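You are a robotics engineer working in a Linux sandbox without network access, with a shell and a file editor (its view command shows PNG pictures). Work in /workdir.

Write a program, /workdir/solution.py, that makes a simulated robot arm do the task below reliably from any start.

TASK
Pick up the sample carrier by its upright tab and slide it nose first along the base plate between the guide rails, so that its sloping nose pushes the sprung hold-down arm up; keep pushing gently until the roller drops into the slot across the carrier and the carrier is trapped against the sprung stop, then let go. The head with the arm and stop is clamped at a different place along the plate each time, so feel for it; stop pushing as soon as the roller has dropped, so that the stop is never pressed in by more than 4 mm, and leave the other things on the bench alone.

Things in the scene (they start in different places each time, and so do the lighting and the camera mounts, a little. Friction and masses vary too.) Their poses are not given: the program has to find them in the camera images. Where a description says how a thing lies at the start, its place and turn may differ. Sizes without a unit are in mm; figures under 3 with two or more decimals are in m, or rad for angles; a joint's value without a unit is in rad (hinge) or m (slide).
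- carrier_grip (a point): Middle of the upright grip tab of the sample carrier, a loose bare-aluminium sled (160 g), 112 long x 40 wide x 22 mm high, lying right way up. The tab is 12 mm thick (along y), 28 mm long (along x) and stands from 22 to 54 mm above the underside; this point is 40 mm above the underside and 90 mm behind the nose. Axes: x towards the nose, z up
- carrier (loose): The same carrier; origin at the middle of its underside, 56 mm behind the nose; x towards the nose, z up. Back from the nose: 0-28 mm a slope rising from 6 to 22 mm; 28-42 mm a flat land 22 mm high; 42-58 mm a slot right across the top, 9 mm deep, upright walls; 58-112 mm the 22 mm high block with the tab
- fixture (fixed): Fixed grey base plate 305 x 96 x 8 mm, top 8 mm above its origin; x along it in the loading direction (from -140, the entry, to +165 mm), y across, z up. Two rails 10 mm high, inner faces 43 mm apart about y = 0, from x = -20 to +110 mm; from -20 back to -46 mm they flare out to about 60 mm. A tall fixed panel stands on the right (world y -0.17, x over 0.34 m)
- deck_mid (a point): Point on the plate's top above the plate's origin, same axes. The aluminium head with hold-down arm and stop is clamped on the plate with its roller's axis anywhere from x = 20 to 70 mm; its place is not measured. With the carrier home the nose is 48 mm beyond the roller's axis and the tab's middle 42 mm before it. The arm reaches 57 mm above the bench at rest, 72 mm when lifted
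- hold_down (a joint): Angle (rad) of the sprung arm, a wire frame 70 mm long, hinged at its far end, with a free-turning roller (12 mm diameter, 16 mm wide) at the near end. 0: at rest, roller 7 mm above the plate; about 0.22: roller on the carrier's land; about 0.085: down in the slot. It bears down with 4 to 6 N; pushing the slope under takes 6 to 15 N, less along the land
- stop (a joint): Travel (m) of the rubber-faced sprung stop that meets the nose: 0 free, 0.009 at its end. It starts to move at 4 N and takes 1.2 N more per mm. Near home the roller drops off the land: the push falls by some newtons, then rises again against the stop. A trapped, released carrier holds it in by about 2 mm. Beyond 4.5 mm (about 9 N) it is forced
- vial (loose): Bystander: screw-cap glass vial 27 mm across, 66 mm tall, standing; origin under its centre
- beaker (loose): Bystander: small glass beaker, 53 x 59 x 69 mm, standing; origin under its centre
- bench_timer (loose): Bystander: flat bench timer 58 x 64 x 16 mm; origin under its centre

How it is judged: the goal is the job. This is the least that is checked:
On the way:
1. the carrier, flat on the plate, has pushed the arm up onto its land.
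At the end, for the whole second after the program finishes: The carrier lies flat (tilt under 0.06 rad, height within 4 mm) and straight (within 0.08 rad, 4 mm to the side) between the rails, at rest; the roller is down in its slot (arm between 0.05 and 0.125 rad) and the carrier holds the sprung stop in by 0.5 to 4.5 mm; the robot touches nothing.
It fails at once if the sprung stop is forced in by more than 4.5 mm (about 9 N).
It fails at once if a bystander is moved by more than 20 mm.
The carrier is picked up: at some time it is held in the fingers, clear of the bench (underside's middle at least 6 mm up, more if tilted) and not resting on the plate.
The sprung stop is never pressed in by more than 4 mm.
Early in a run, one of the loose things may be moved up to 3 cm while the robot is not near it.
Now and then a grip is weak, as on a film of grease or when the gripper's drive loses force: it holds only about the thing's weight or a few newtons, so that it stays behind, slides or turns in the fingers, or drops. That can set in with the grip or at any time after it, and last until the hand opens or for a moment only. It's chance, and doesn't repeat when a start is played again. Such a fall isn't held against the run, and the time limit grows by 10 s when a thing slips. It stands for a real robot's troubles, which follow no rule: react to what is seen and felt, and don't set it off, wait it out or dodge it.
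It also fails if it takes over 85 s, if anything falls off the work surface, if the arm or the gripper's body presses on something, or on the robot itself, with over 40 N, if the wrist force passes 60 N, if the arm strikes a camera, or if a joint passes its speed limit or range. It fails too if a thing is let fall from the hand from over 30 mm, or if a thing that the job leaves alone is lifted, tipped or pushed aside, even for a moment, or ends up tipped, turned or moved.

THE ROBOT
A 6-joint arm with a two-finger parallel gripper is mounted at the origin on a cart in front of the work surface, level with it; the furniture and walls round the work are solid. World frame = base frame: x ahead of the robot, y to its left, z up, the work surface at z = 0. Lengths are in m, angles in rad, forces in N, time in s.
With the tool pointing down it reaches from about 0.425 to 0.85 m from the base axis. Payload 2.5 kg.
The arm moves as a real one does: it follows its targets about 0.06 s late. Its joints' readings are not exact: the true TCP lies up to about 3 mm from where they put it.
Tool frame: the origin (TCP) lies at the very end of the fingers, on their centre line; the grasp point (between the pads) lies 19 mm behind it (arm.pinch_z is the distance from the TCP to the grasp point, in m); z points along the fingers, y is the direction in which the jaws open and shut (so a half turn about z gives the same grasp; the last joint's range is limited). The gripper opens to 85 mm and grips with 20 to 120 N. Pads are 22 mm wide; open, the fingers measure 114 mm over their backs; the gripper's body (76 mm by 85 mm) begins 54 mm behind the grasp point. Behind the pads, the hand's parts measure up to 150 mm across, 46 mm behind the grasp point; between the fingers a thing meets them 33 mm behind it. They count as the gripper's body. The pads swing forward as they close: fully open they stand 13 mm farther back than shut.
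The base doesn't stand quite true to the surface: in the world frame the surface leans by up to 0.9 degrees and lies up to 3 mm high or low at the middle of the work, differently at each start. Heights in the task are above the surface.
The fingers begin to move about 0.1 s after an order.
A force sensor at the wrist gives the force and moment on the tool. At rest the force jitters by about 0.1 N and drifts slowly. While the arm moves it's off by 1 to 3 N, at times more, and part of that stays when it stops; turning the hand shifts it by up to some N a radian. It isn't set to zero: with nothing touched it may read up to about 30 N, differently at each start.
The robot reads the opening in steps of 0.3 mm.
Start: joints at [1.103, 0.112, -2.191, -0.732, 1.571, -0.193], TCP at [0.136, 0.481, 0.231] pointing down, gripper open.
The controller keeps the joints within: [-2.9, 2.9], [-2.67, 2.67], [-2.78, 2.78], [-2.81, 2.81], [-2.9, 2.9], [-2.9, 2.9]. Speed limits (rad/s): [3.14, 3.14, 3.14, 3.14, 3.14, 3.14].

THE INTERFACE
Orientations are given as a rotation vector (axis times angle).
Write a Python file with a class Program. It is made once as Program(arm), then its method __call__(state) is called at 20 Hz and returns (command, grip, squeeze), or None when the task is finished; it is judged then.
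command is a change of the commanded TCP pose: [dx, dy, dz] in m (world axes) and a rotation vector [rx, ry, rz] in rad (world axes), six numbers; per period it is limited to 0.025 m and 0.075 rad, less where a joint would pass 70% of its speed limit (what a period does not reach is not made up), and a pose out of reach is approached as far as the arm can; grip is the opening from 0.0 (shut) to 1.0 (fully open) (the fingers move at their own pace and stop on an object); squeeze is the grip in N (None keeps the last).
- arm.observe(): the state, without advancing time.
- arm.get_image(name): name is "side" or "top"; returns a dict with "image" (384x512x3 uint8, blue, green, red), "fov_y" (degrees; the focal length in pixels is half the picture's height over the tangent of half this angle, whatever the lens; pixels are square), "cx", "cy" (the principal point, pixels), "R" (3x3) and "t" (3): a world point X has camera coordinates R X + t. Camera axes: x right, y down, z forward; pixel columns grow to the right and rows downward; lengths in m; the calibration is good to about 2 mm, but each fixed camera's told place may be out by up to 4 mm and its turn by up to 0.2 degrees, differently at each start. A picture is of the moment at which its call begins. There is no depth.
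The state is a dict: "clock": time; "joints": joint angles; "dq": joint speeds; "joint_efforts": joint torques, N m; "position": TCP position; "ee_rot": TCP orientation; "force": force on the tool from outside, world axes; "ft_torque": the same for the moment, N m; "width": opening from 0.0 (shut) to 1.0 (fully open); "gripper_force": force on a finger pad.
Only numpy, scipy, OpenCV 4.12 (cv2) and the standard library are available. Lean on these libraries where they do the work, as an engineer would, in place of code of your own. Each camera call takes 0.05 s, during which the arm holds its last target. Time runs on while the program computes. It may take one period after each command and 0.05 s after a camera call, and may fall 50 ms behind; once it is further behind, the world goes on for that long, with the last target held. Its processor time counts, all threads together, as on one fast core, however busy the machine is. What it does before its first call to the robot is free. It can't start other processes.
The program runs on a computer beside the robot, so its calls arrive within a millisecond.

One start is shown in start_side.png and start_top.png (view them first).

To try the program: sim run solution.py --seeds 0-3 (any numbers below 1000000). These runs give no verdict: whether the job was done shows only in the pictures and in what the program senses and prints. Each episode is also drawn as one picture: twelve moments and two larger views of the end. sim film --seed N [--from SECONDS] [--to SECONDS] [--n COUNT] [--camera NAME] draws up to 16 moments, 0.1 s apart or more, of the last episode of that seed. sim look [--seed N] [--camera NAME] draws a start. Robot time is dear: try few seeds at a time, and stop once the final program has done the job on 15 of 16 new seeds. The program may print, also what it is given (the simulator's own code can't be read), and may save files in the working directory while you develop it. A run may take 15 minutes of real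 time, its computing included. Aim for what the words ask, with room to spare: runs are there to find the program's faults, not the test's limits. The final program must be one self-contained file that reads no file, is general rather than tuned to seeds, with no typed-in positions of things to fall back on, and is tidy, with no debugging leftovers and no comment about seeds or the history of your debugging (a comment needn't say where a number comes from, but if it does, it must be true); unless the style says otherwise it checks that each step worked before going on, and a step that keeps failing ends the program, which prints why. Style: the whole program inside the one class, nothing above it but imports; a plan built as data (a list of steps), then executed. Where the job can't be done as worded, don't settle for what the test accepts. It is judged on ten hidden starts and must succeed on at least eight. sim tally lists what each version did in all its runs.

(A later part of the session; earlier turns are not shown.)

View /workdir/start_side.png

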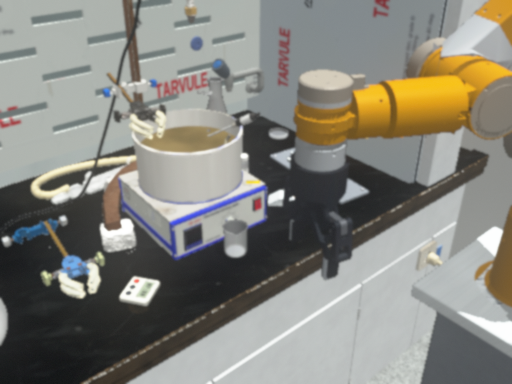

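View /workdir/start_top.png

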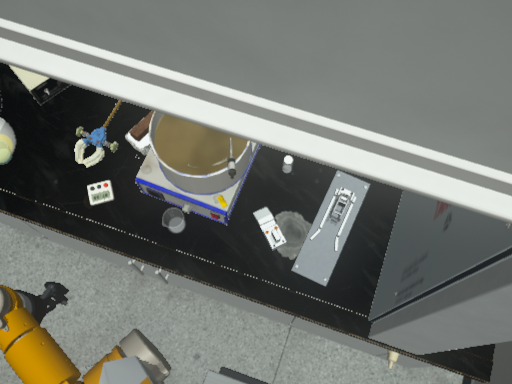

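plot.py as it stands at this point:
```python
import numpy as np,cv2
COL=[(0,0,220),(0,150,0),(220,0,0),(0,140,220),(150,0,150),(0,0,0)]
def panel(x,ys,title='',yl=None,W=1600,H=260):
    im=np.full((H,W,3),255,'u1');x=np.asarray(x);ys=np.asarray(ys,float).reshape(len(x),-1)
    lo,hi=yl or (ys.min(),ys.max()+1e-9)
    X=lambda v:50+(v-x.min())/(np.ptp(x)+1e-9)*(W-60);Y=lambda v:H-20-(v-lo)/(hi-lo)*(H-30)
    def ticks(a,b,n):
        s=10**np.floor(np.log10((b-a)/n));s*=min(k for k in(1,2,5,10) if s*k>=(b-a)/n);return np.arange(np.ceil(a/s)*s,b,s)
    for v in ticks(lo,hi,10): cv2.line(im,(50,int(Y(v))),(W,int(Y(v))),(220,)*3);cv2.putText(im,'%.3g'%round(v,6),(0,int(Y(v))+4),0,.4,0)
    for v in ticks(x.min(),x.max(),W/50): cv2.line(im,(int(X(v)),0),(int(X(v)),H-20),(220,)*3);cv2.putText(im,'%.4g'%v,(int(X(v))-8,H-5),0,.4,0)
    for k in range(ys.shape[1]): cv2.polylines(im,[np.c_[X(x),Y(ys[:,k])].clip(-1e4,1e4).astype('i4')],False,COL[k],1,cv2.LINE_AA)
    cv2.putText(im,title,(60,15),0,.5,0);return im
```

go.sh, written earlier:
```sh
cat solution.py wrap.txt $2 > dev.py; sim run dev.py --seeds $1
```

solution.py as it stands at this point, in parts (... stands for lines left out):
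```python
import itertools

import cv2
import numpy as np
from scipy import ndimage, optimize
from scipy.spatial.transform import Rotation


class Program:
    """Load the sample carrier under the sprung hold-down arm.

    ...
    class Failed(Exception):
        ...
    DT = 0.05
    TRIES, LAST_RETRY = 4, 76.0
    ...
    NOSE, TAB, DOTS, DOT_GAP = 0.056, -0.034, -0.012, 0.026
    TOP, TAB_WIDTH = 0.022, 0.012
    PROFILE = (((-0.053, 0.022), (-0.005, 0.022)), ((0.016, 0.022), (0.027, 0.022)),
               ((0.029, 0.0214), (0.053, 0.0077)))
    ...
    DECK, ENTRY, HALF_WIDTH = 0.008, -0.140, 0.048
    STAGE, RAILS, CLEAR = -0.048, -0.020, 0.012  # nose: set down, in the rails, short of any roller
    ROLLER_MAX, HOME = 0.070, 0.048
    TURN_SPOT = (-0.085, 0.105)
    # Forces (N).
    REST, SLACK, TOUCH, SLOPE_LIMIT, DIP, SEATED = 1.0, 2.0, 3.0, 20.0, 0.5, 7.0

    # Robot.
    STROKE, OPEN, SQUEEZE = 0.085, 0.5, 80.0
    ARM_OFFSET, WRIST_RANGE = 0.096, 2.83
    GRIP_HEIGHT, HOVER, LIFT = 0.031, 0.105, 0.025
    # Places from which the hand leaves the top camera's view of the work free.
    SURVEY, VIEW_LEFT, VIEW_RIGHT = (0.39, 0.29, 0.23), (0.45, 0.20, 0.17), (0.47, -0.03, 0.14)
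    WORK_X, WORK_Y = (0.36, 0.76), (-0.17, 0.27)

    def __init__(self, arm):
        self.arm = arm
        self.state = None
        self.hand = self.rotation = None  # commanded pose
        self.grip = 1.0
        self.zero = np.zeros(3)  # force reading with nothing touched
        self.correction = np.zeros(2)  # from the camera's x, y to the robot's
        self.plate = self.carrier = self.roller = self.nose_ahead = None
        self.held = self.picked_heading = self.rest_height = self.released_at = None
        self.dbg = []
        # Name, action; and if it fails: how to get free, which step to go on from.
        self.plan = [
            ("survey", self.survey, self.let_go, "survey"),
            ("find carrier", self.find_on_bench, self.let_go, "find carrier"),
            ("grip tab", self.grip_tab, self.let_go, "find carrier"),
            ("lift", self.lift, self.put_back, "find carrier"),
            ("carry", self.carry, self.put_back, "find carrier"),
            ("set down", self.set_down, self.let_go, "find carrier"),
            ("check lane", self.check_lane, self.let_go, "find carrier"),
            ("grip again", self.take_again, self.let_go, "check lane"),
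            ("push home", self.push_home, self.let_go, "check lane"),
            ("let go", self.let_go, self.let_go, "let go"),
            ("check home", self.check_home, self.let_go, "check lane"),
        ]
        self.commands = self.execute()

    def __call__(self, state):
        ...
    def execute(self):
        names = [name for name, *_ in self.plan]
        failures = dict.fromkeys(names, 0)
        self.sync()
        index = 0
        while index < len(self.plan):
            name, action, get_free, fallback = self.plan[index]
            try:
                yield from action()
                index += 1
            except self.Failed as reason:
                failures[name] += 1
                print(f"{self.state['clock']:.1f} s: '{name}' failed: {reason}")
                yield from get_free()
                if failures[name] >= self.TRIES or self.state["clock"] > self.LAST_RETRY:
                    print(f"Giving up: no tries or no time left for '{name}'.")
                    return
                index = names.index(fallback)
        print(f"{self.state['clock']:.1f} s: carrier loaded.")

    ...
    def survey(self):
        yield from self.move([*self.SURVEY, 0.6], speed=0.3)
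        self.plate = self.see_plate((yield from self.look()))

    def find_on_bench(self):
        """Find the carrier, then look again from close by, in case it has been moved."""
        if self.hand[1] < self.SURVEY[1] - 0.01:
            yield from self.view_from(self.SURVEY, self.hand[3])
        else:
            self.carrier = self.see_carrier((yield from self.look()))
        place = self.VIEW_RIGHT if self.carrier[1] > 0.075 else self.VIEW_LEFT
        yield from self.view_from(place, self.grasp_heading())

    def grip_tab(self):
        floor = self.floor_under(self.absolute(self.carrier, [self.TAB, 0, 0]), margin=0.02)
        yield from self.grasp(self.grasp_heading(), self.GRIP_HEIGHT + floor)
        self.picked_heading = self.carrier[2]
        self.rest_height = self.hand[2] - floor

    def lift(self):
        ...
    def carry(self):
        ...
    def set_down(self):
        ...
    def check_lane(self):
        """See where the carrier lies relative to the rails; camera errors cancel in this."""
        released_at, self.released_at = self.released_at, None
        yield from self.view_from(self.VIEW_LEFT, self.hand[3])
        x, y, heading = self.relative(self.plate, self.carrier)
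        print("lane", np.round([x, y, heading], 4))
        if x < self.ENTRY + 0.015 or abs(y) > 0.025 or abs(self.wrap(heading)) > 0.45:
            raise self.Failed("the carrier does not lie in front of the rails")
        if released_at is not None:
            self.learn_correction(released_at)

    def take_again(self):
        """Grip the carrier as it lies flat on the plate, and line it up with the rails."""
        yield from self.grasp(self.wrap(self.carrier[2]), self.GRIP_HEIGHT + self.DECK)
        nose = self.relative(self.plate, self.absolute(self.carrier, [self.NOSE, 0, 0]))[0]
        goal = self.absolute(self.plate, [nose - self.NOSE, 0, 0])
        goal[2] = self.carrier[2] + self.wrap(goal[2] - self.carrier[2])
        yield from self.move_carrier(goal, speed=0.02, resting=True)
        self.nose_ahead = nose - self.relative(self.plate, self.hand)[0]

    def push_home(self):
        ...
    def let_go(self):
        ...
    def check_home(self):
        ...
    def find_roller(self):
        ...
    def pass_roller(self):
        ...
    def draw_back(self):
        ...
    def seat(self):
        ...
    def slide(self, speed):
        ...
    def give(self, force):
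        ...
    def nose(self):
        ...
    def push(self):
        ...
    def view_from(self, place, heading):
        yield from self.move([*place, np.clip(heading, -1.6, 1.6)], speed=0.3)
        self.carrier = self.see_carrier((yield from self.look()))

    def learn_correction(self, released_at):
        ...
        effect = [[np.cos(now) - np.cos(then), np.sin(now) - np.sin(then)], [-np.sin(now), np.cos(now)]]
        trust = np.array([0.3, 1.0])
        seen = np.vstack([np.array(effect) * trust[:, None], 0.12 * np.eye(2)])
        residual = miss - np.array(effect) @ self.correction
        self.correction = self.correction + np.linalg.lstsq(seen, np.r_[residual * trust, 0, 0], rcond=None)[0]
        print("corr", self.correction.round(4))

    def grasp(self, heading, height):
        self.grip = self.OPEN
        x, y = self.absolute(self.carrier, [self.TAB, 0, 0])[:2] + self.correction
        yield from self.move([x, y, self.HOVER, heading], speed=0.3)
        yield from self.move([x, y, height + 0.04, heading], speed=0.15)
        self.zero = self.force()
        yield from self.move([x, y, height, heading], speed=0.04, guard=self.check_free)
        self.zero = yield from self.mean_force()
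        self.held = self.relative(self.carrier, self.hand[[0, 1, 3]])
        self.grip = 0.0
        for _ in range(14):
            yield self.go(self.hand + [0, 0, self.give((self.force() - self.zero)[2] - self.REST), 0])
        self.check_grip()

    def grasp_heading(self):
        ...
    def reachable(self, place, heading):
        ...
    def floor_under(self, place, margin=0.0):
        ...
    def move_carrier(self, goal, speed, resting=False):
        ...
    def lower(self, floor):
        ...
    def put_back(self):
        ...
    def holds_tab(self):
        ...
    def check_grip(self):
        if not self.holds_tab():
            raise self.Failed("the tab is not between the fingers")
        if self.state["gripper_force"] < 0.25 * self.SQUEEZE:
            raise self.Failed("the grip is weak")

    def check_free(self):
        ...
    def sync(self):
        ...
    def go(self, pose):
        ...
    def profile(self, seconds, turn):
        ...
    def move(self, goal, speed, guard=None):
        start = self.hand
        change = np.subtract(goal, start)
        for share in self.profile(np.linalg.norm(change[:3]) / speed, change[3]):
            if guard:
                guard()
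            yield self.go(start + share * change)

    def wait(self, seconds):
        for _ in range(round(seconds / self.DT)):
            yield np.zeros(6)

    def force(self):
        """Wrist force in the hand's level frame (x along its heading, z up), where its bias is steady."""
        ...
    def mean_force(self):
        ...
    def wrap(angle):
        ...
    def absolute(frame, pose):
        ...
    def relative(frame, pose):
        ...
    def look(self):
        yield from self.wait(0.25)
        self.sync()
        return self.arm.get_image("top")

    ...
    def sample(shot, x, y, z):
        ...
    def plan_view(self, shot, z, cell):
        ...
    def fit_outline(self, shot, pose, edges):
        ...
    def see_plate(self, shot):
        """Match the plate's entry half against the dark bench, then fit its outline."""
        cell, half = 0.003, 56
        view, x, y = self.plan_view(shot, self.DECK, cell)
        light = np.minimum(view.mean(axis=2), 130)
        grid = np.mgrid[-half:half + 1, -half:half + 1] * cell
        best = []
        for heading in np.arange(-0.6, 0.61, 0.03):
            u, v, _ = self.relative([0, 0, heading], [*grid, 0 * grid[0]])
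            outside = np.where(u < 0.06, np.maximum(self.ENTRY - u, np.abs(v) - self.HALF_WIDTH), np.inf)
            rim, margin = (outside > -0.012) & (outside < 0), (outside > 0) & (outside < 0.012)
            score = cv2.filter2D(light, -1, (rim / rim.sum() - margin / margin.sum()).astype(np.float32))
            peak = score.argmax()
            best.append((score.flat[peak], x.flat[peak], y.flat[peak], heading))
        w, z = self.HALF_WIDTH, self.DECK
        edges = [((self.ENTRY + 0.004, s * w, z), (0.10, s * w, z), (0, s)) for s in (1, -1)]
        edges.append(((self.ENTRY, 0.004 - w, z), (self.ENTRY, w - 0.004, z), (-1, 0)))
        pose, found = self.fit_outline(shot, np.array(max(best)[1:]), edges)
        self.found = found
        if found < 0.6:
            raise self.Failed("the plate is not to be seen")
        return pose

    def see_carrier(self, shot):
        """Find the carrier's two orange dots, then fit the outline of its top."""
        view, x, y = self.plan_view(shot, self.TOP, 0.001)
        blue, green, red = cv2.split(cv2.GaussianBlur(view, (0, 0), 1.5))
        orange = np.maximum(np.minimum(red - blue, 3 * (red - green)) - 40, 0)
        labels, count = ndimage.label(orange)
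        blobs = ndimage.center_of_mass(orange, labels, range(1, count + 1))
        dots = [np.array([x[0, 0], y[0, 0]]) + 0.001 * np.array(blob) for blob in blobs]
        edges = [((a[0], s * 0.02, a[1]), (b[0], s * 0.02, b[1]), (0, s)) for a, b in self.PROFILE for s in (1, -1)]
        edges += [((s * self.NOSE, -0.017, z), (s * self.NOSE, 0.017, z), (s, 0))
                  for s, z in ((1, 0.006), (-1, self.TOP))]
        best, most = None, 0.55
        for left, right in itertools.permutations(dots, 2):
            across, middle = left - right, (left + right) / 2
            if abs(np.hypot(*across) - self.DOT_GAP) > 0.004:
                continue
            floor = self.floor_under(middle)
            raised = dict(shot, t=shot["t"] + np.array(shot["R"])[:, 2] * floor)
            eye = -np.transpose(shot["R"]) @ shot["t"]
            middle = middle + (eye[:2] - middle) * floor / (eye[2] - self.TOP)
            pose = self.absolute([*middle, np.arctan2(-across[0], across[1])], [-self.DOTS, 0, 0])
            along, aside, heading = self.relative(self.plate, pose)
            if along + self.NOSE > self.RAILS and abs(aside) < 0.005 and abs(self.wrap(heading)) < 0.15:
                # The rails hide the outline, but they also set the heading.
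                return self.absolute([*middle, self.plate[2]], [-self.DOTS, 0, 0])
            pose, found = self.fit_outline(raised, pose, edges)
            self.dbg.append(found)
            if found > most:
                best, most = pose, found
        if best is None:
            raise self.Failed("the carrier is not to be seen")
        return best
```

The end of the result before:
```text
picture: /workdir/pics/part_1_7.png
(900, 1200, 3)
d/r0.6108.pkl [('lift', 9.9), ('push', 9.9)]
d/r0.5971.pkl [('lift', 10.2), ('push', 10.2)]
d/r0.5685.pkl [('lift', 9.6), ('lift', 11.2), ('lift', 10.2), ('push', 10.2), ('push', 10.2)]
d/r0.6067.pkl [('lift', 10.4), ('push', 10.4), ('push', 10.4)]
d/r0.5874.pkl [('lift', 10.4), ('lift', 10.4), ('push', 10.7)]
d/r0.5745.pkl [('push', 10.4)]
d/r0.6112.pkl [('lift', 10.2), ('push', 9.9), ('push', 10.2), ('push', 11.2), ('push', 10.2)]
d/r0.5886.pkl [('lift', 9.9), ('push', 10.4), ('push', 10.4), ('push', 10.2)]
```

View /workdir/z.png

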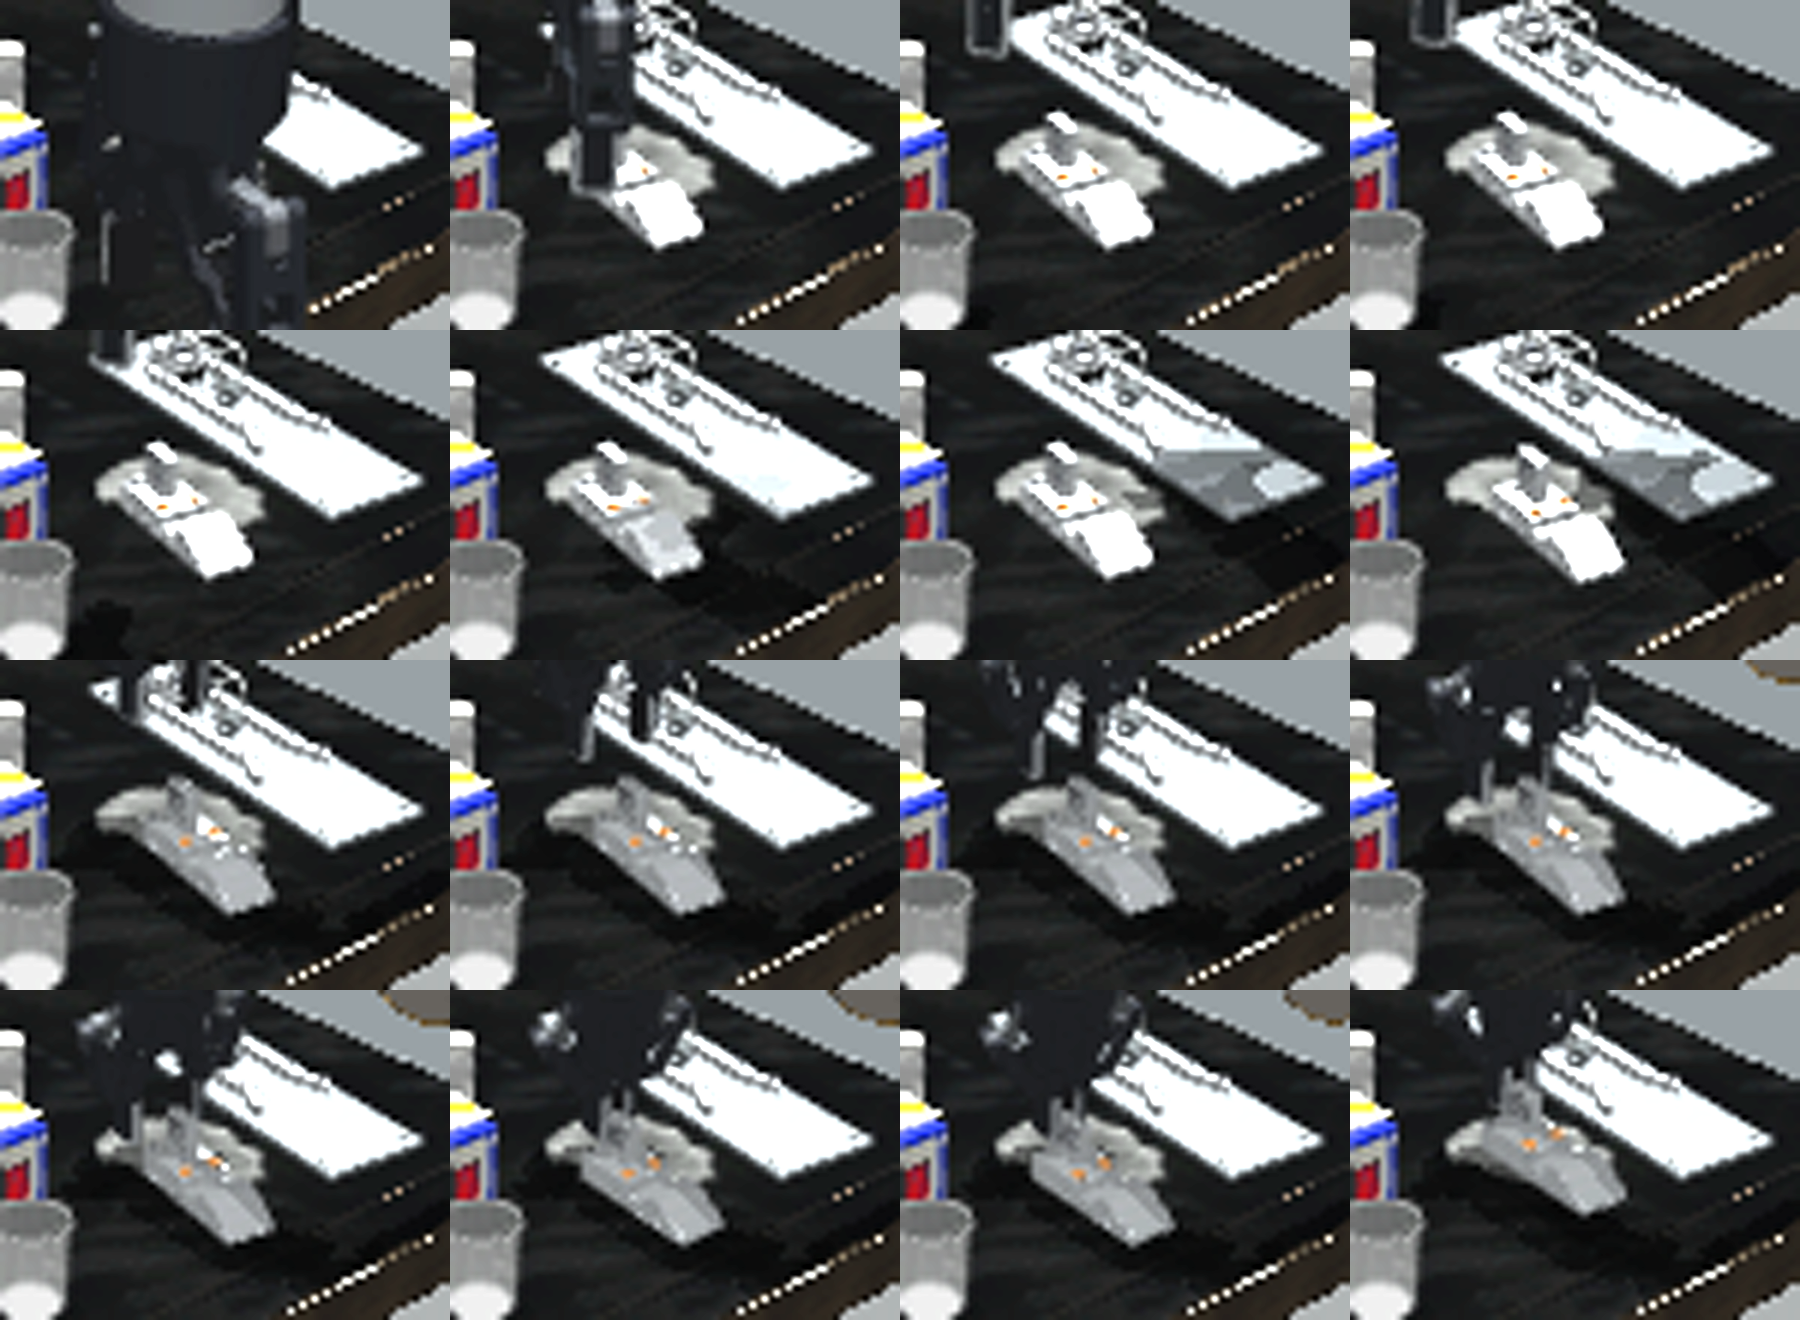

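```bash
cd /workdir; python3 - <<'E'
import pickle,numpy as np,cv2
from solution import Program
from scipy import ndimage
L,I=pickle.load(open('d/exp1.pkl','rb'));p=Program(None)
S=[i['side'] for i in I[:4]]+[pickle.load(open(f'd/s{k}.pkl','rb'))['side'] for k in(1,2,3,9)]
o=[]
for c in S:
    v,x,y=p.plan_view(c,.022,.001);b,g,r=cv2.split(cv2.GaussianBlur(v,(0,0),1.5));s=np.minimum(r-b,3*(r-g))
    l,n=ndimage.label(s>15);print([(np.round(m).tolist(),round(float(k))) for m,k in zip(ndimage.center_of_mass(s,l,range(1,n+1)),ndimage.maximum(s,l,range(1,n+1)))])
    o.append(v[::-1,::-1].clip(0,255).astype('u1'))
cv2.imwrite('z.png',np.vstack([np.hstack(o[:4]),np.hstack(o[4:])]))
E
```

View /workdir/z.png

```text
[([116.0, 311.0], 32), ([143.0, 303.0], 44), ([182.0, 400.0], 111), ([272.0, 338.0], 75)]
[([115.0, 311.0], 46), ([144.0, 303.0], 44), ([182.0, 400.0], 113), ([272.0, 338.0], 74)]
[([117.0, 294.0], 39), ([146.0, 286.0], 45), ([182.0, 400.0], 113), ([272.0, 338.0], 75)]
[([118.0, 294.0], 29), ([146.0, 286.0], 45), ([182.0, 400.0], 112), ([272.0, 338.0], 77)]
[([187.0, 403.0], 120), ([274.0, 342.0], 69), ([353.0, 28.0], 168)]
[([182.0, 400.0], 113), ([272.0, 338.0], 74), ([366.0, 22.0], 111)]
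[([187.0, 394.0], 113), ([278.0, 330.0], 64)]
[([179.0, 409.0], 87), ([221.0, 291.0], 36), ([232.0, 316.0], 25), ([266.0, 349.0], 58), ([340.0, 32.0], 101)]
```

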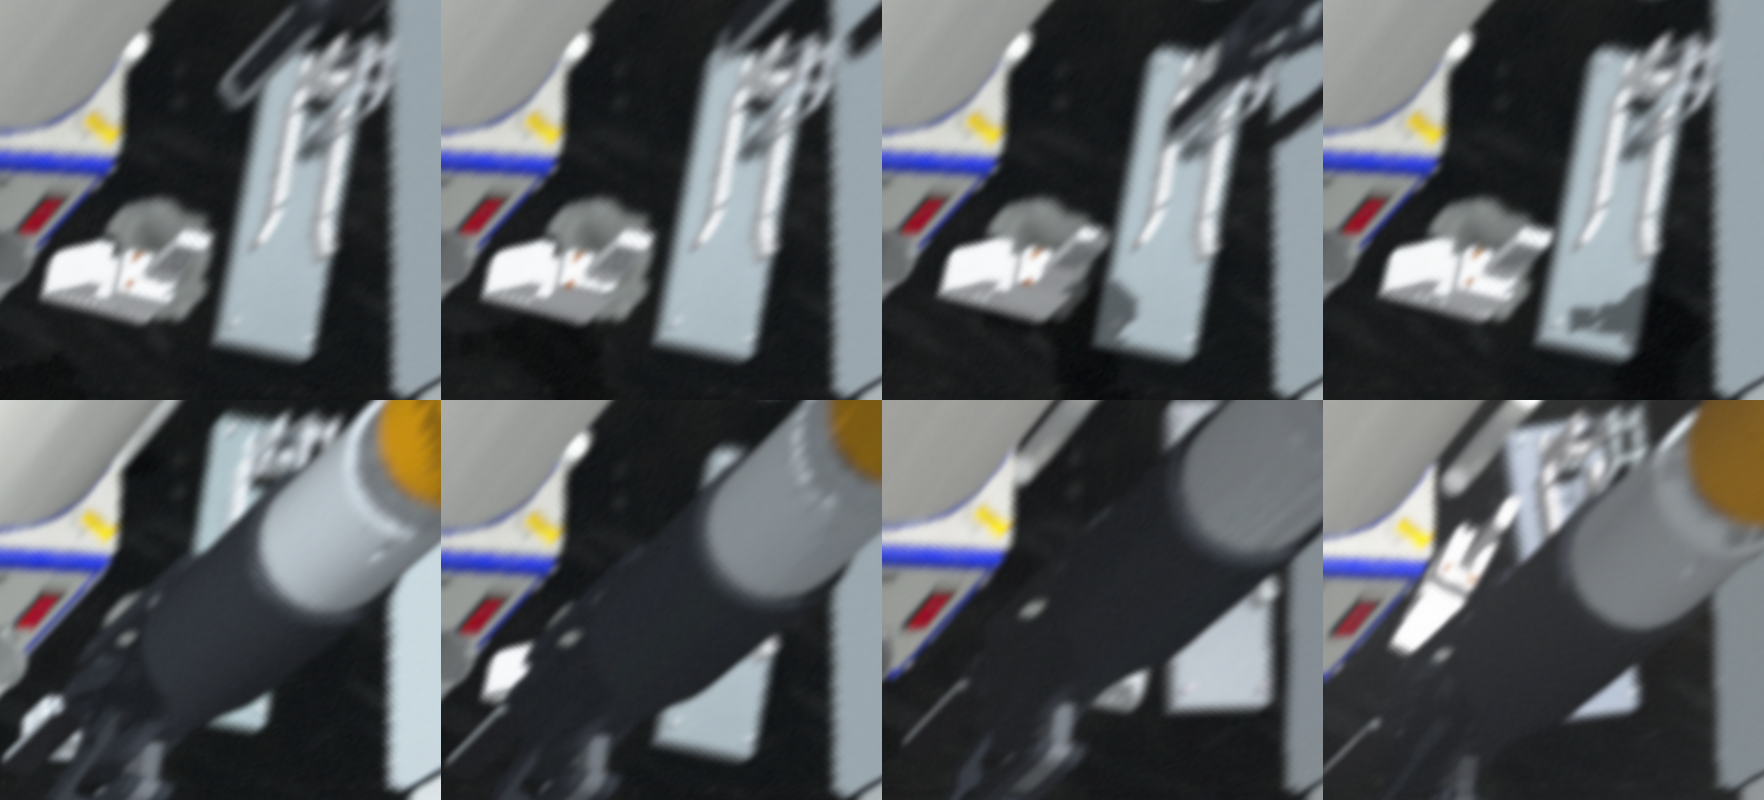

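```bash
cd /workdir; python3 - <<'E'
import re
s=open('solution.py').read()
s=re.sub(r'^ +print\("(weight|lane|end|home|miss|corr)".*\n','',s,flags=re.M)
for t in ("        self.dbg = []\n","            self.dbg.append(found)\n","        self.found = found\n"):
    assert t in s; s=s.replace(t,'')
def rep(a,b):
    global s
    assert s.count(a)==1,a; s=s.replace(a,b)
rep("< 0.25 * self.SQUEEZE","< 0.65 * self.SQUEEZE")
rep('''        view, x, y = self.plan_view(shot, self.TOP, 0.001)
        blue, green, red = cv2.split(cv2.GaussianBlur(view, (0, 0), 1.5))
        orange = np.maximum(np.minimum(red - blue, 3 * (red - green)) - 40, 0)
        labels, count = ndimage.label(orange)
        blobs = ndimage.center_of_mass(orange, labels, range(1, count + 1))
        dots = [np.array([x[0, 0], y[0, 0]]) + 0.001 * np.array(blob) for blob in blobs]
''','''        dots = self.see_dots(shot, 40)
''')
rep('''    def see_carrier(self, shot):''','''    def see_dots(self, shot, strength):
        """Places (x, y) of orange spots, taken to lie at the height of the carrier's top."""
        view, x, y = self.plan_view(shot, self.TOP, 0.001)
        blue, green, red = cv2.split(cv2.GaussianBlur(view, (0, 0), 1.5))
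        orange = np.maximum(np.minimum(red - blue, 3 * (red - green)) - strength, 0)
        labels, count = ndimage.label(orange)
        blobs = ndimage.center_of_mass(orange, labels, range(1, count + 1))
        return np.reshape(blobs, (-1, 2)) * 0.001 + [x[0, 0], y[0, 0]]

    def check_unmoved(self):
        """The side camera sees under the hand: a dot gone and another come means the carrier has moved."""
        middle = self.absolute(self.carrier, [self.DOTS, 0, 0])[:2]
        then, now = (self.see_dots(shot, 15) for shot in (self.side_shot, self.arm.get_image("side")))
        then, now = (dots[np.hypot(*(dots - middle).T) < 0.065] for dots in (then, now))
        same = spatial.distance.cdist(then, now) < 0.0045
        if not same.any(axis=1).all() and not same.any(axis=0).all():
            raise self.Failed("the carrier has been moved")

    def see_carrier(self, shot):''')
rep("import ndimage, optimize","import ndimage, optimize, spatial")
rep('''        self.sync()
        return self.arm.get_image("top")''','''        self.sync()
        self.side_shot = self.arm.get_image("side")
        return self.arm.get_image("top")''')
rep("self.plate = self.carrier = self.roller","self.side_shot = self.plate = self.carrier = self.roller")
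rep('''        yield from self.grasp(self.grasp_heading(), self.GRIP_HEIGHT + floor)
''','''        yield from self.hover(self.grasp_heading(), floor)
        self.check_unmoved()
        yield from self.grasp(floor)
''')
rep('''        yield from self.grasp(self.wrap(self.carrier[2]), self.GRIP_HEIGHT + self.DECK)
''','''        yield from self.hover(self.wrap(self.carrier[2]), self.DECK)
        yield from self.grasp(self.DECK)
''')
rep('''    def grasp(self, heading, height):
''','''    def hover(self, heading, floor):
        """Bring the open fingers to just above the tab."""
''')
rep('''        yield from self.move([x, y, height + 0.04, heading], speed=0.15)
        self.zero = self.force()
        yield from self.move([x, y, height, heading], speed=0.04, guard=self.check_free)
''','''        yield from self.move([x, y, floor + self.ABOVE_TAB, heading], speed=0.15)

    def grasp(self, floor):
        self.zero = self.force()
        goal = [*self.hand[:2], floor + self.GRIP_HEIGHT, self.hand[3]]
        yield from self.move(goal, speed=0.04, guard=self.check_free)
''')
rep("GRIP_HEIGHT, HOVER, LIFT = 0.031, 0.105, 0.025","GRIP_HEIGHT, ABOVE_TAB, HOVER, LIFT = 0.031, 0.070, 0.105, 0.025")
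rep("best, most = None, 0.55","best, most = None, 0.6")
rep("def take_again","def grip_again");rep("self.take_again","self.grip_again")
rep('''        """Find the carrier, then look again from close by, in case it has been moved."""
        if self.hand[1] < self.SURVEY[1] - 0.01:
            yield from self.view_from(self.SURVEY, self.hand[3])
        else:
            self.carrier = self.see_carrier((yield from self.look()))
''','''        """Find the carrier, then look again from close by, in case it has been moved."""
        yield from self.view_from(self.SURVEY, self.hand[3])
''')
open('solution.py','w').write(s)
E
cat >> wrap.txt <<'E'
    def check_unmoved(s):
        m=s.absolute(s.carrier,[s.DOTS,0,0])[:2];c=s.arm.get_image('side');s._im.append(('side',(s.side_shot,c)))
        print('dots',[[tuple(int(v) for v in (d-m)*1e3) for d in s.see_dots(k,15) if np.hypot(*(d-m))<.065] for k in(s.side_shot,c)])
        super().check_unmoved()
    def view_from(s,*a):
        yield from super().view_from(*a)
        r=s.relative(s.plate,s.carrier)
        if s._step.startswith('check'): print(s._step,'nose %.1f y %.1f h %.3f'%((r[0]+s.NOSE)*1e3,r[1]*1e3,r[2]),'roller',s.roller and round(s.roller*1e3,1))
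E
sh go.sh 7-10
```

```text
seed 7: ran (40.92 s, 0.07 s of it while the program computed)
  peaks (forces smoothed over 0.04 s; joint_speed as a share of its limit): {'wrist_N': 15.14, 'joint_speed': 0.53}
  printed:
    dots [[(-3, -13)], [(-4, -11), (1, 13)]]
    check lane nose -38.9 y -8.3 h 0.131 roller None
    check home nose 84.6 y 0.4 h 0.000 roller 36.4
    39.5 s: carrier loaded.
    log 0.5684 survey@0.0 find carrier@1.7 grip tab@4.4 lift@8.4 carry@9.6 set down@15.0 check lane@18.4 grip again@20.2 push home@25.7 let go@36.7 check home@38.0
seed 8: ran (41.15 s)
  peaks (forces smoothed over 0.04 s; joint_speed as a share of its limit): {'wrist_N': 13.8, 'joint_speed': 0.48}
  printed:
    dots [[(-7, -15), (14, 0)], [(-7, -15), (14, 0)]]
    check lane nose -43.8 y -3.5 h -0.005 roller None
    check home nose 112.7 y -0.6 h 0.000 roller 65.1
    39.8 s: carrier loaded.
    log 0.5833 survey@0.0 find carrier@1.7 grip tab@4.3 lift@8.3 carry@9.6 set down@14.4 check lane@17.5 grip again@19.0 push home@23.9 let go@36.9 check home@38.1
seed 9: stopped at 8.19 s: the arm or the gripper's body pressed on something with over 40 N (gripper body on probe_c0) (8.19 s)
  peaks (forces smoothed over 0.04 s; joint_speed as a share of its limit): {'wrist_N': 41.67, 'joint_speed': 0.52}
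  printed:
    dots [[(-19, 1), (-7, 25), (10, 52)], [(-19, 2), (-4, 27), (12, 57)]]
    6.2 s: 'grip tab' failed: the carrier has been moved
seed 10: ran (44.98 s, 0.07 s of it while the program computed)
  peaks (forces smoothed over 0.04 s; joint_speed as a share of its limit): {'wrist_N': 12.82, 'joint_speed': 0.53}
  printed:
    dots [[(-8, -6), (4, 17)], [(-1, -26), (10, -2)]]
    6.0 s: 'grip tab' failed: the carrier has been moved
    dots [[(-8, -5), (3, 18)], [(-8, -5), (4, 18)]]
    check lane nose -43.2 y -0.3 h -0.002 roller None
    check home nose 95.1 y 0.0 h 0.000 roller 47.2
    43.6 s: carrier loaded.
    log 0.5976 survey@0.0 find carrier@1.7 grip tab@4.1 find carrier@7.2 grip tab@10.0 lift@14.4 carry@15.6 set down@20.6 check lane@23.1 grip again@24.6 push home@29.3 let go@40.6 check home@41.9
seed 7 drawn, picture: /workdir/pics/film_25_7.png
seed 8 drawn, picture: /workdir/pics/film_25_8.png
seed 9 drawn, picture: /workdir/pics/film_25_9.png
seed 10 drawn, picture: /workdir/pics/film_25_10.png
4 run
```

```bash
cd /workdir; python3 - <<'E'
import pickle,numpy as np,cv2
L,I=pickle.load(open('d/exp1.pkl','rb'));c=I[3]
a=cv2.resize(c['top']['image'][100:240,130:290],None,fx=6,fy=6,interpolation=cv2.INTER_CUBIC);b=cv2.resize(c['side']['image'][90:230,120:280],None,fx=6,fy=6,interpolation=cv2.INTER_CUBIC)
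cv2.imwrite('z.png',np.hstack([a,b]))
E
```

View /workdir/z.png

View /workdir/pics/film_25_9.png

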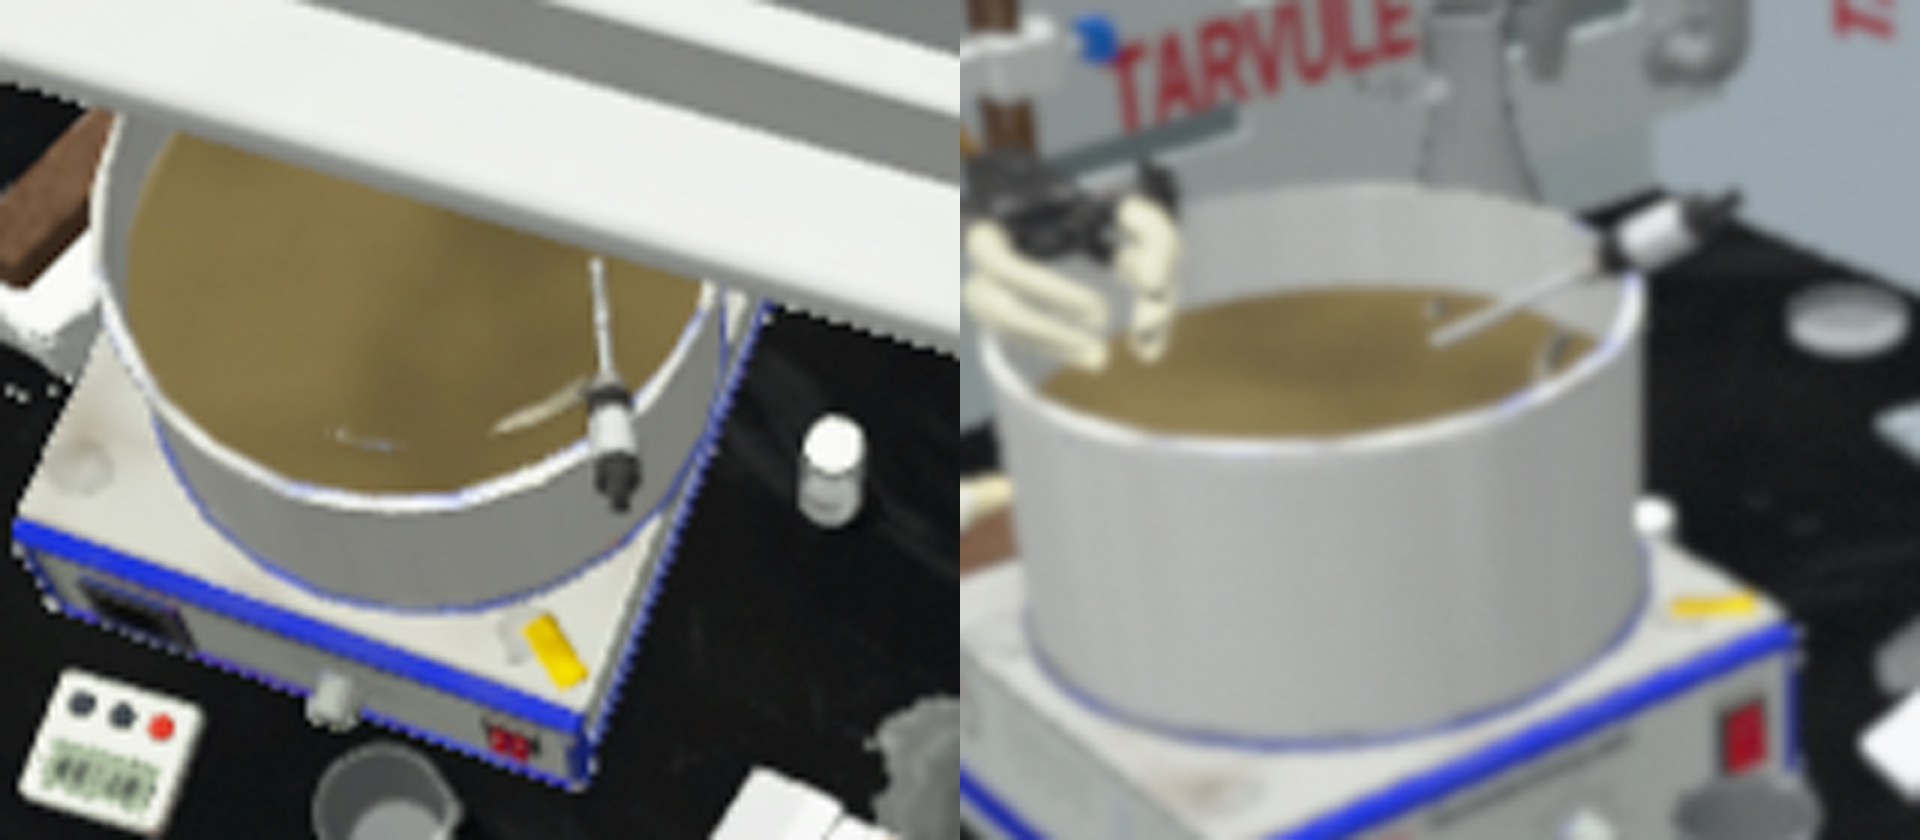

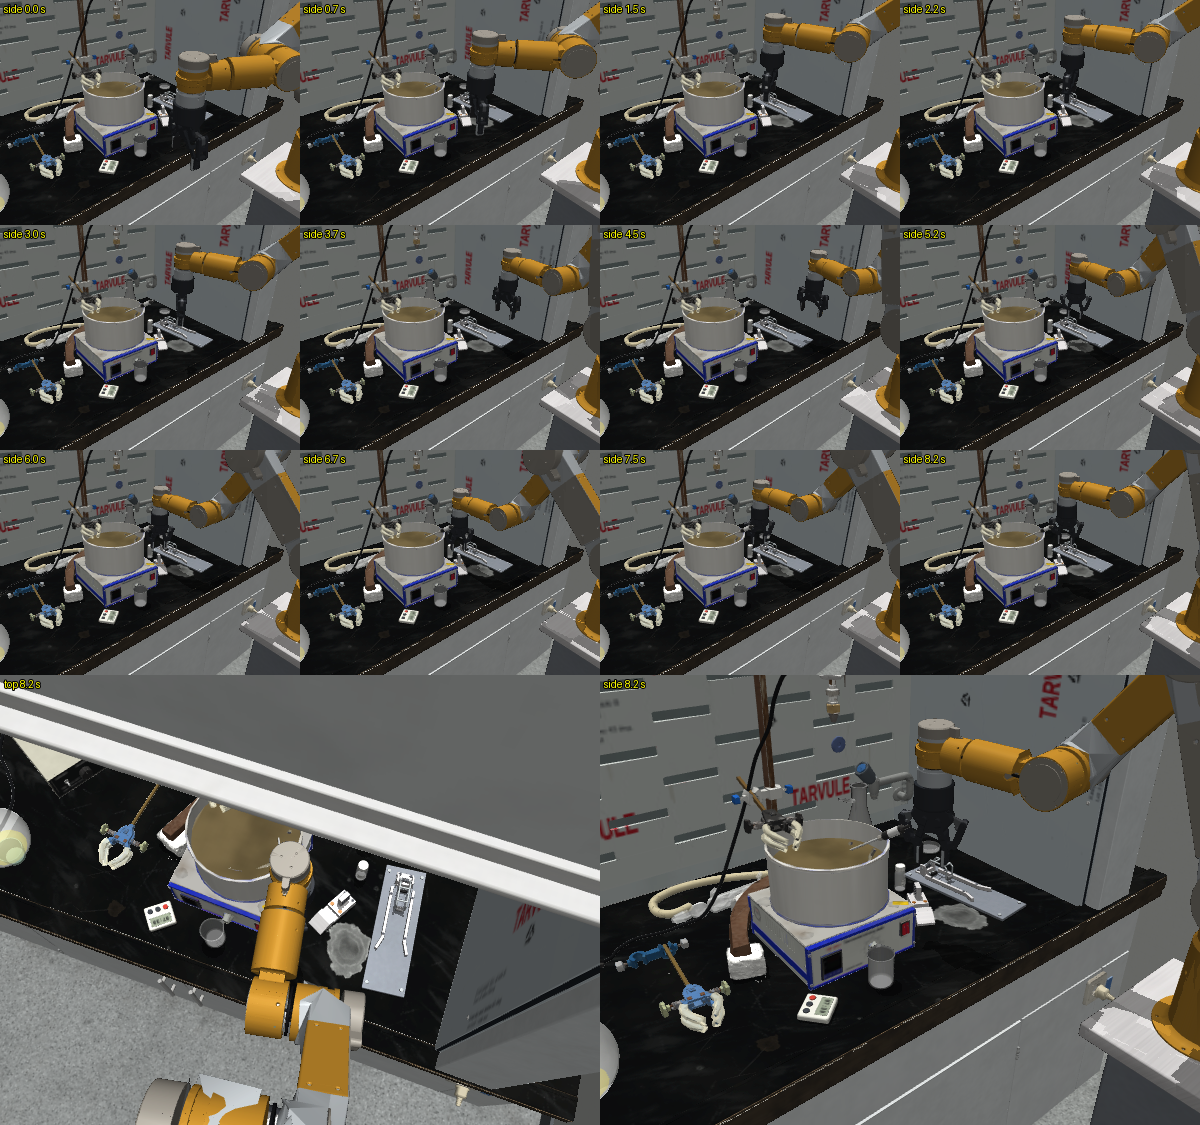

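```bash
cd /workdir; python3 - <<'E'
import pickle,numpy as np,cv2
L,I=pickle.load(open('d/exp1.pkl','rb'));c=I[3]
def P(k):
    f=192/np.tan(np.radians(k['fov_y'])/2);return np.array([[f,0,k['cx']],[0,f,k['cy']],[0,0,1]])@np.c_[k['R'],k['t']]
for n,a,b in[('tip',(622,510),(1742,195)),('collar',(608,390),(1605,255)),('plate corner',(585,718),(1795,625)),('label',(555,650),(1715,605))]:
    X=cv2.triangulatePoints(P(c['top']),P(c['side']),np.array([130+(a[0]-2.5)/6,100+(a[1]-2.5)/6]),np.array([120+(b[0]-962.5)/6,90+(b[1]-2.5)/6]));print(n,(X[:3]/X[3]).ravel().round(3))
k=c['top'];M=P(k)
for a in[(712,300),(650,410),(400,503),(100,250)]:
    H=np.c_[M[:,0],M[:,1],M[:,2]*.2+M[:,3]];X=np.linalg.solve(H,[130+a[0]/6,100+a[1]/6,1]);print('rim',X[:2]/X[2])
E
```

```text
tip [0.544 0.225 0.254]
collar [0.598 0.249 0.222]
plate corner [0.51  0.236 0.091]
label [0.532 0.256 0.099]
rim [0.65554814 0.2269625 ]
rim [0.60517644 0.23570803]
rim [0.5417072  0.31359052]
rim [0.60601747 0.45883831]
```

```bash
cd /workdir; python3 - <<'E'
s=open('solution.py').read()
def rep(a,b):
    global s
    assert s.count(a)==1,a; s=s.replace(a,b)
rep("(0.45, 0.20, 0.17), (0.47, -0.03, 0.14)\n","(0.41, 0.19, 0.17), (0.47, -0.03, 0.14)\n    # The pot and its overhanging probe stand far left: trips near that corner go by this point.\n    GATE = (0.47, 0.04, 0.14)\n")
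rep("yield from self.move([*place, np.clip(heading, -1.6, 1.6)], speed=0.3)","yield from self.travel([*place, np.clip(heading, -1.6, 1.6)])")
rep("yield from self.move([x, y, self.HOVER, heading], speed=0.3)","yield from self.travel([x, y, self.HOVER, heading])")
rep("yield from self.move([*self.SURVEY, 0.6], speed=0.3)","yield from self.travel([*self.SURVEY, 0.6])")
rep('''    def wait(self, seconds):''','''    def travel(self, goal):
        """A quick move above the work; near the pot, with all turning done on the near side of the gate."""
        near, far = sorted([self.hand, goal], key=lambda pose: pose[0])
        if far[0] > self.GATE[0] + 0.02 and max(near[1], far[1]) > self.GATE[1] + 0.07:
            yield from self.move([*self.GATE, far[3]], speed=0.3)
        yield from self.move(goal, speed=0.3)

    def wait(self, seconds):''')
rep('''        then, now = (self.see_dots(shot, 15) for shot in (self.side_shot, self.arm.get_image("side")))
        then, now = (dots[np.hypot(*(dots - middle).T) < 0.065] for dots in (then, now))
        same = spatial.distance.cdist(then, now) < 0.0045
        if not same.any(axis=1).all() and not same.any(axis=0).all():
''','''        then, now = self.see_dots(self.side_shot, 15), self.see_dots(self.arm.get_image("side"), 15)
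        then, now = then[np.hypot(*(then - middle).T) < 0.035], now[np.hypot(*(now - middle).T) < 0.065]
        same = spatial.distance.cdist(then, now) < 0.006
        if not same.any(axis=1).all() and not same.any(axis=0).all():
            self.was_moved = True
''')
rep("        self.check_unmoved()\n","        if not self.was_moved:\n            self.check_unmoved()\n")
rep("        self.grip = 1.0\n","        self.grip = 1.0\n        self.was_moved = False  # the carrier gets shifted once at most\n")
rep("self.ENTRY + 0.015","self.ENTRY + 0.010")
open('solution.py','w').write(s)
E
sed -i 's/^        if s._step.startswith/        if s._step.startswith/' wrap.txt; sh go.sh 9; sh go.sh 100-103
```

```text
seed 9: ran (42.0 s)
  peaks (forces smoothed over 0.04 s; joint_speed as a share of its limit): {'wrist_N': 11.9, 'joint_speed': 0.48}
  printed:
    dots [[(-19, 1), (-7, 25), (10, 52)], [(-19, 2), (1, 38)]]
    check lane nose -33.2 y -1.1 h 0.014 roller None
    check home nose 104.9 y 0.0 h 0.000 roller 57.1
    40.6 s: carrier loaded.
    log 0.6087 survey@0.0 find carrier@1.7 grip tab@4.3 lift@9.7 carry@10.9 set down@16.5 check lane@19.4 grip again@20.8 push home@25.4 let go@37.2 check home@38.5
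seed 9 drawn, picture: /workdir/pics/film_26_9.png
1 run
seed 100: ran (42.97 s, 0.07 s of it while the program computed)
  peaks (forces smoothed over 0.04 s; joint_speed as a share of its limit): {'wrist_N': 14.39, 'joint_speed': 0.51}
  printed:
    dots [[(-14, 14), (12, 3)], [(-12, 13), (10, 3)]]
    check lane nose -52.0 y -7.6 h -0.013 roller None
    check home nose 117.5 y -0.4 h 0.000 roller 70.1
    41.6 s: carrier loaded.
    log 0.5766 survey@0.0 find carrier@1.7 grip tab@5.0 lift@9.7 carry@10.9 set down@15.5 check lane@18.5 grip again@19.9 push home@24.8 let go@38.2 check home@39.5
seed 101: stopped at 85.00 s: out of time (85.0 s)
  peaks (forces smoothed over 0.04 s; joint_speed as a share of its limit): {'wrist_N': 8.87, 'joint_speed': 0.5}
  printed:
    dots [[(0, -17), (0, 12)], [(0, -16), (1, 12)]]
    11.8 s: 'carry' failed: unexpected contact
    dots [[(-10, -7), (12, 4)], [(-9, -8), (12, 4)]]
    27.1 s: 'carry' failed: unexpected contact
    dots [[(-11, 0), (18, -5)], [(-11, 0), (16, -4)]]
    41.6 s: 'carry' failed: unexpected contact
    dots [[(-7, 10), (12, -16)], [(-5, 7), (10, -13)]]
    check lane nose -46.2 y -1.2 h 0.007 roller None
    69.8 s: 'push home' failed: the grip is weak
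    check lane nose 34.4 y -0.2 h 0.000 roller None
    log 0.5954 survey@0.0 find carrier@1.7 grip tab@4.3 lift@8.9 carry@10.1 find carrier@15.6 grip tab@20.7 lift@24.8 carry@26.0 find carrier@31.1 grip tab@35.1 lift@39.1 carry@40.4 find carrier@45.5 grip tab@48.8 lift@52.9 carry@54.0 set down@57.2 check lane@60.3 grip again@61.5 push home@66.0 check lane@71.1 grip again@72.9 push home@77.9
seed 102: ran (42.2 s)
  peaks (forces smoothed over 0.04 s; joint_speed as a share of its limit): {'wrist_N': 13.94, 'joint_speed': 0.48}
  printed:
    dots [[(-10, -18), (0, 6)], [(-10, -18), (0, 5)]]
    check lane nose -35.3 y 2.1 h 0.012 roller None
    check home nose 103.6 y 0.0 h 0.000 roller 55.2
    40.8 s: carrier loaded.
    log 0.5903 survey@0.0 find carrier@1.7 grip tab@4.3 lift@9.6 carry@10.8 set down@16.4 check lane@19.6 grip again@21.0 push home@25.6 let go@37.5 check home@38.8
seed 103: ran (44.65 s)
  peaks (forces smoothed over 0.04 s; joint_speed as a share of its limit): {'wrist_N': 13.01, 'joint_speed': 0.43}
  printed:
    dots [[(-14, 13), (6, -15)], [(-11, 10), (4, -12)]]
    check lane nose -40.4 y 6.1 h 0.004 roller None
    check home nose 112.0 y -0.5 h 0.000 roller 64.3
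    43.2 s: carrier loaded.
    log 0.5765 survey@0.0 find carrier@1.7 grip tab@5.0 lift@10.2 carry@11.4 set down@17.4 check lane@20.6 grip again@22.1 push home@27.1 let go@39.9 check home@41.2
seed 100 drawn, picture: /workdir/pics/film_30_100.png
seed 101 drawn, picture: /workdir/pics/film_30_101.png
seed 102 drawn, picture: /workdir/pics/film_30_102.png
seed 103 drawn, picture: /workdir/pics/film_30_103.png
4 run
```

```bash
cd /workdir; python3 - <<'E'
import pickle,numpy as np,cv2,glob
from plot import panel
from scipy.spatial.transform import Rotation as R
o=[]
for n,a,b in(('0.5954',8,16),('0.5954',24,31),('0.5903',9,17),('0.5765',10,18)):
    L,I,pl=pickle.load(open(f'd/r{n}.pkl','rb'));L=[l for l in L if a<l['clock']<b]
    g=lambda k:np.array([l[k] for l in L]);t=g('clock');F=g('force');Ft=R.from_rotvec(g('ee_rot')).inv().apply(F)
    print(n,F[0],F[-1])
    o.append(np.hstack([panel(t,np.c_[F-F[0],g('hand')[:,3]],n+' world',W=640),panel(t,Ft-Ft[0],'tool',W=640),panel(t,g('f'),'filtered',W=640)]))
cv2.imwrite('z.png',np.vstack(o))
E
```

View /workdir/z.png

```text
0.5954 [ 11.78461925 -12.06239523  -2.46479427] [ 12.61837053 -17.80373338  -2.09671746]
0.5954 [  4.17227499 -13.87686192  -2.68558726] [  5.7909592  -12.22859523  -2.54221679]
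0.5903 [ 6.51161678 -5.36557009 -0.74847844] [ 7.12517736 -4.80197525 -3.32550174]
0.5765 [-3.38688689  1.98759382  9.68963282] [-0.21981996 -1.41676195  5.76702671]
```

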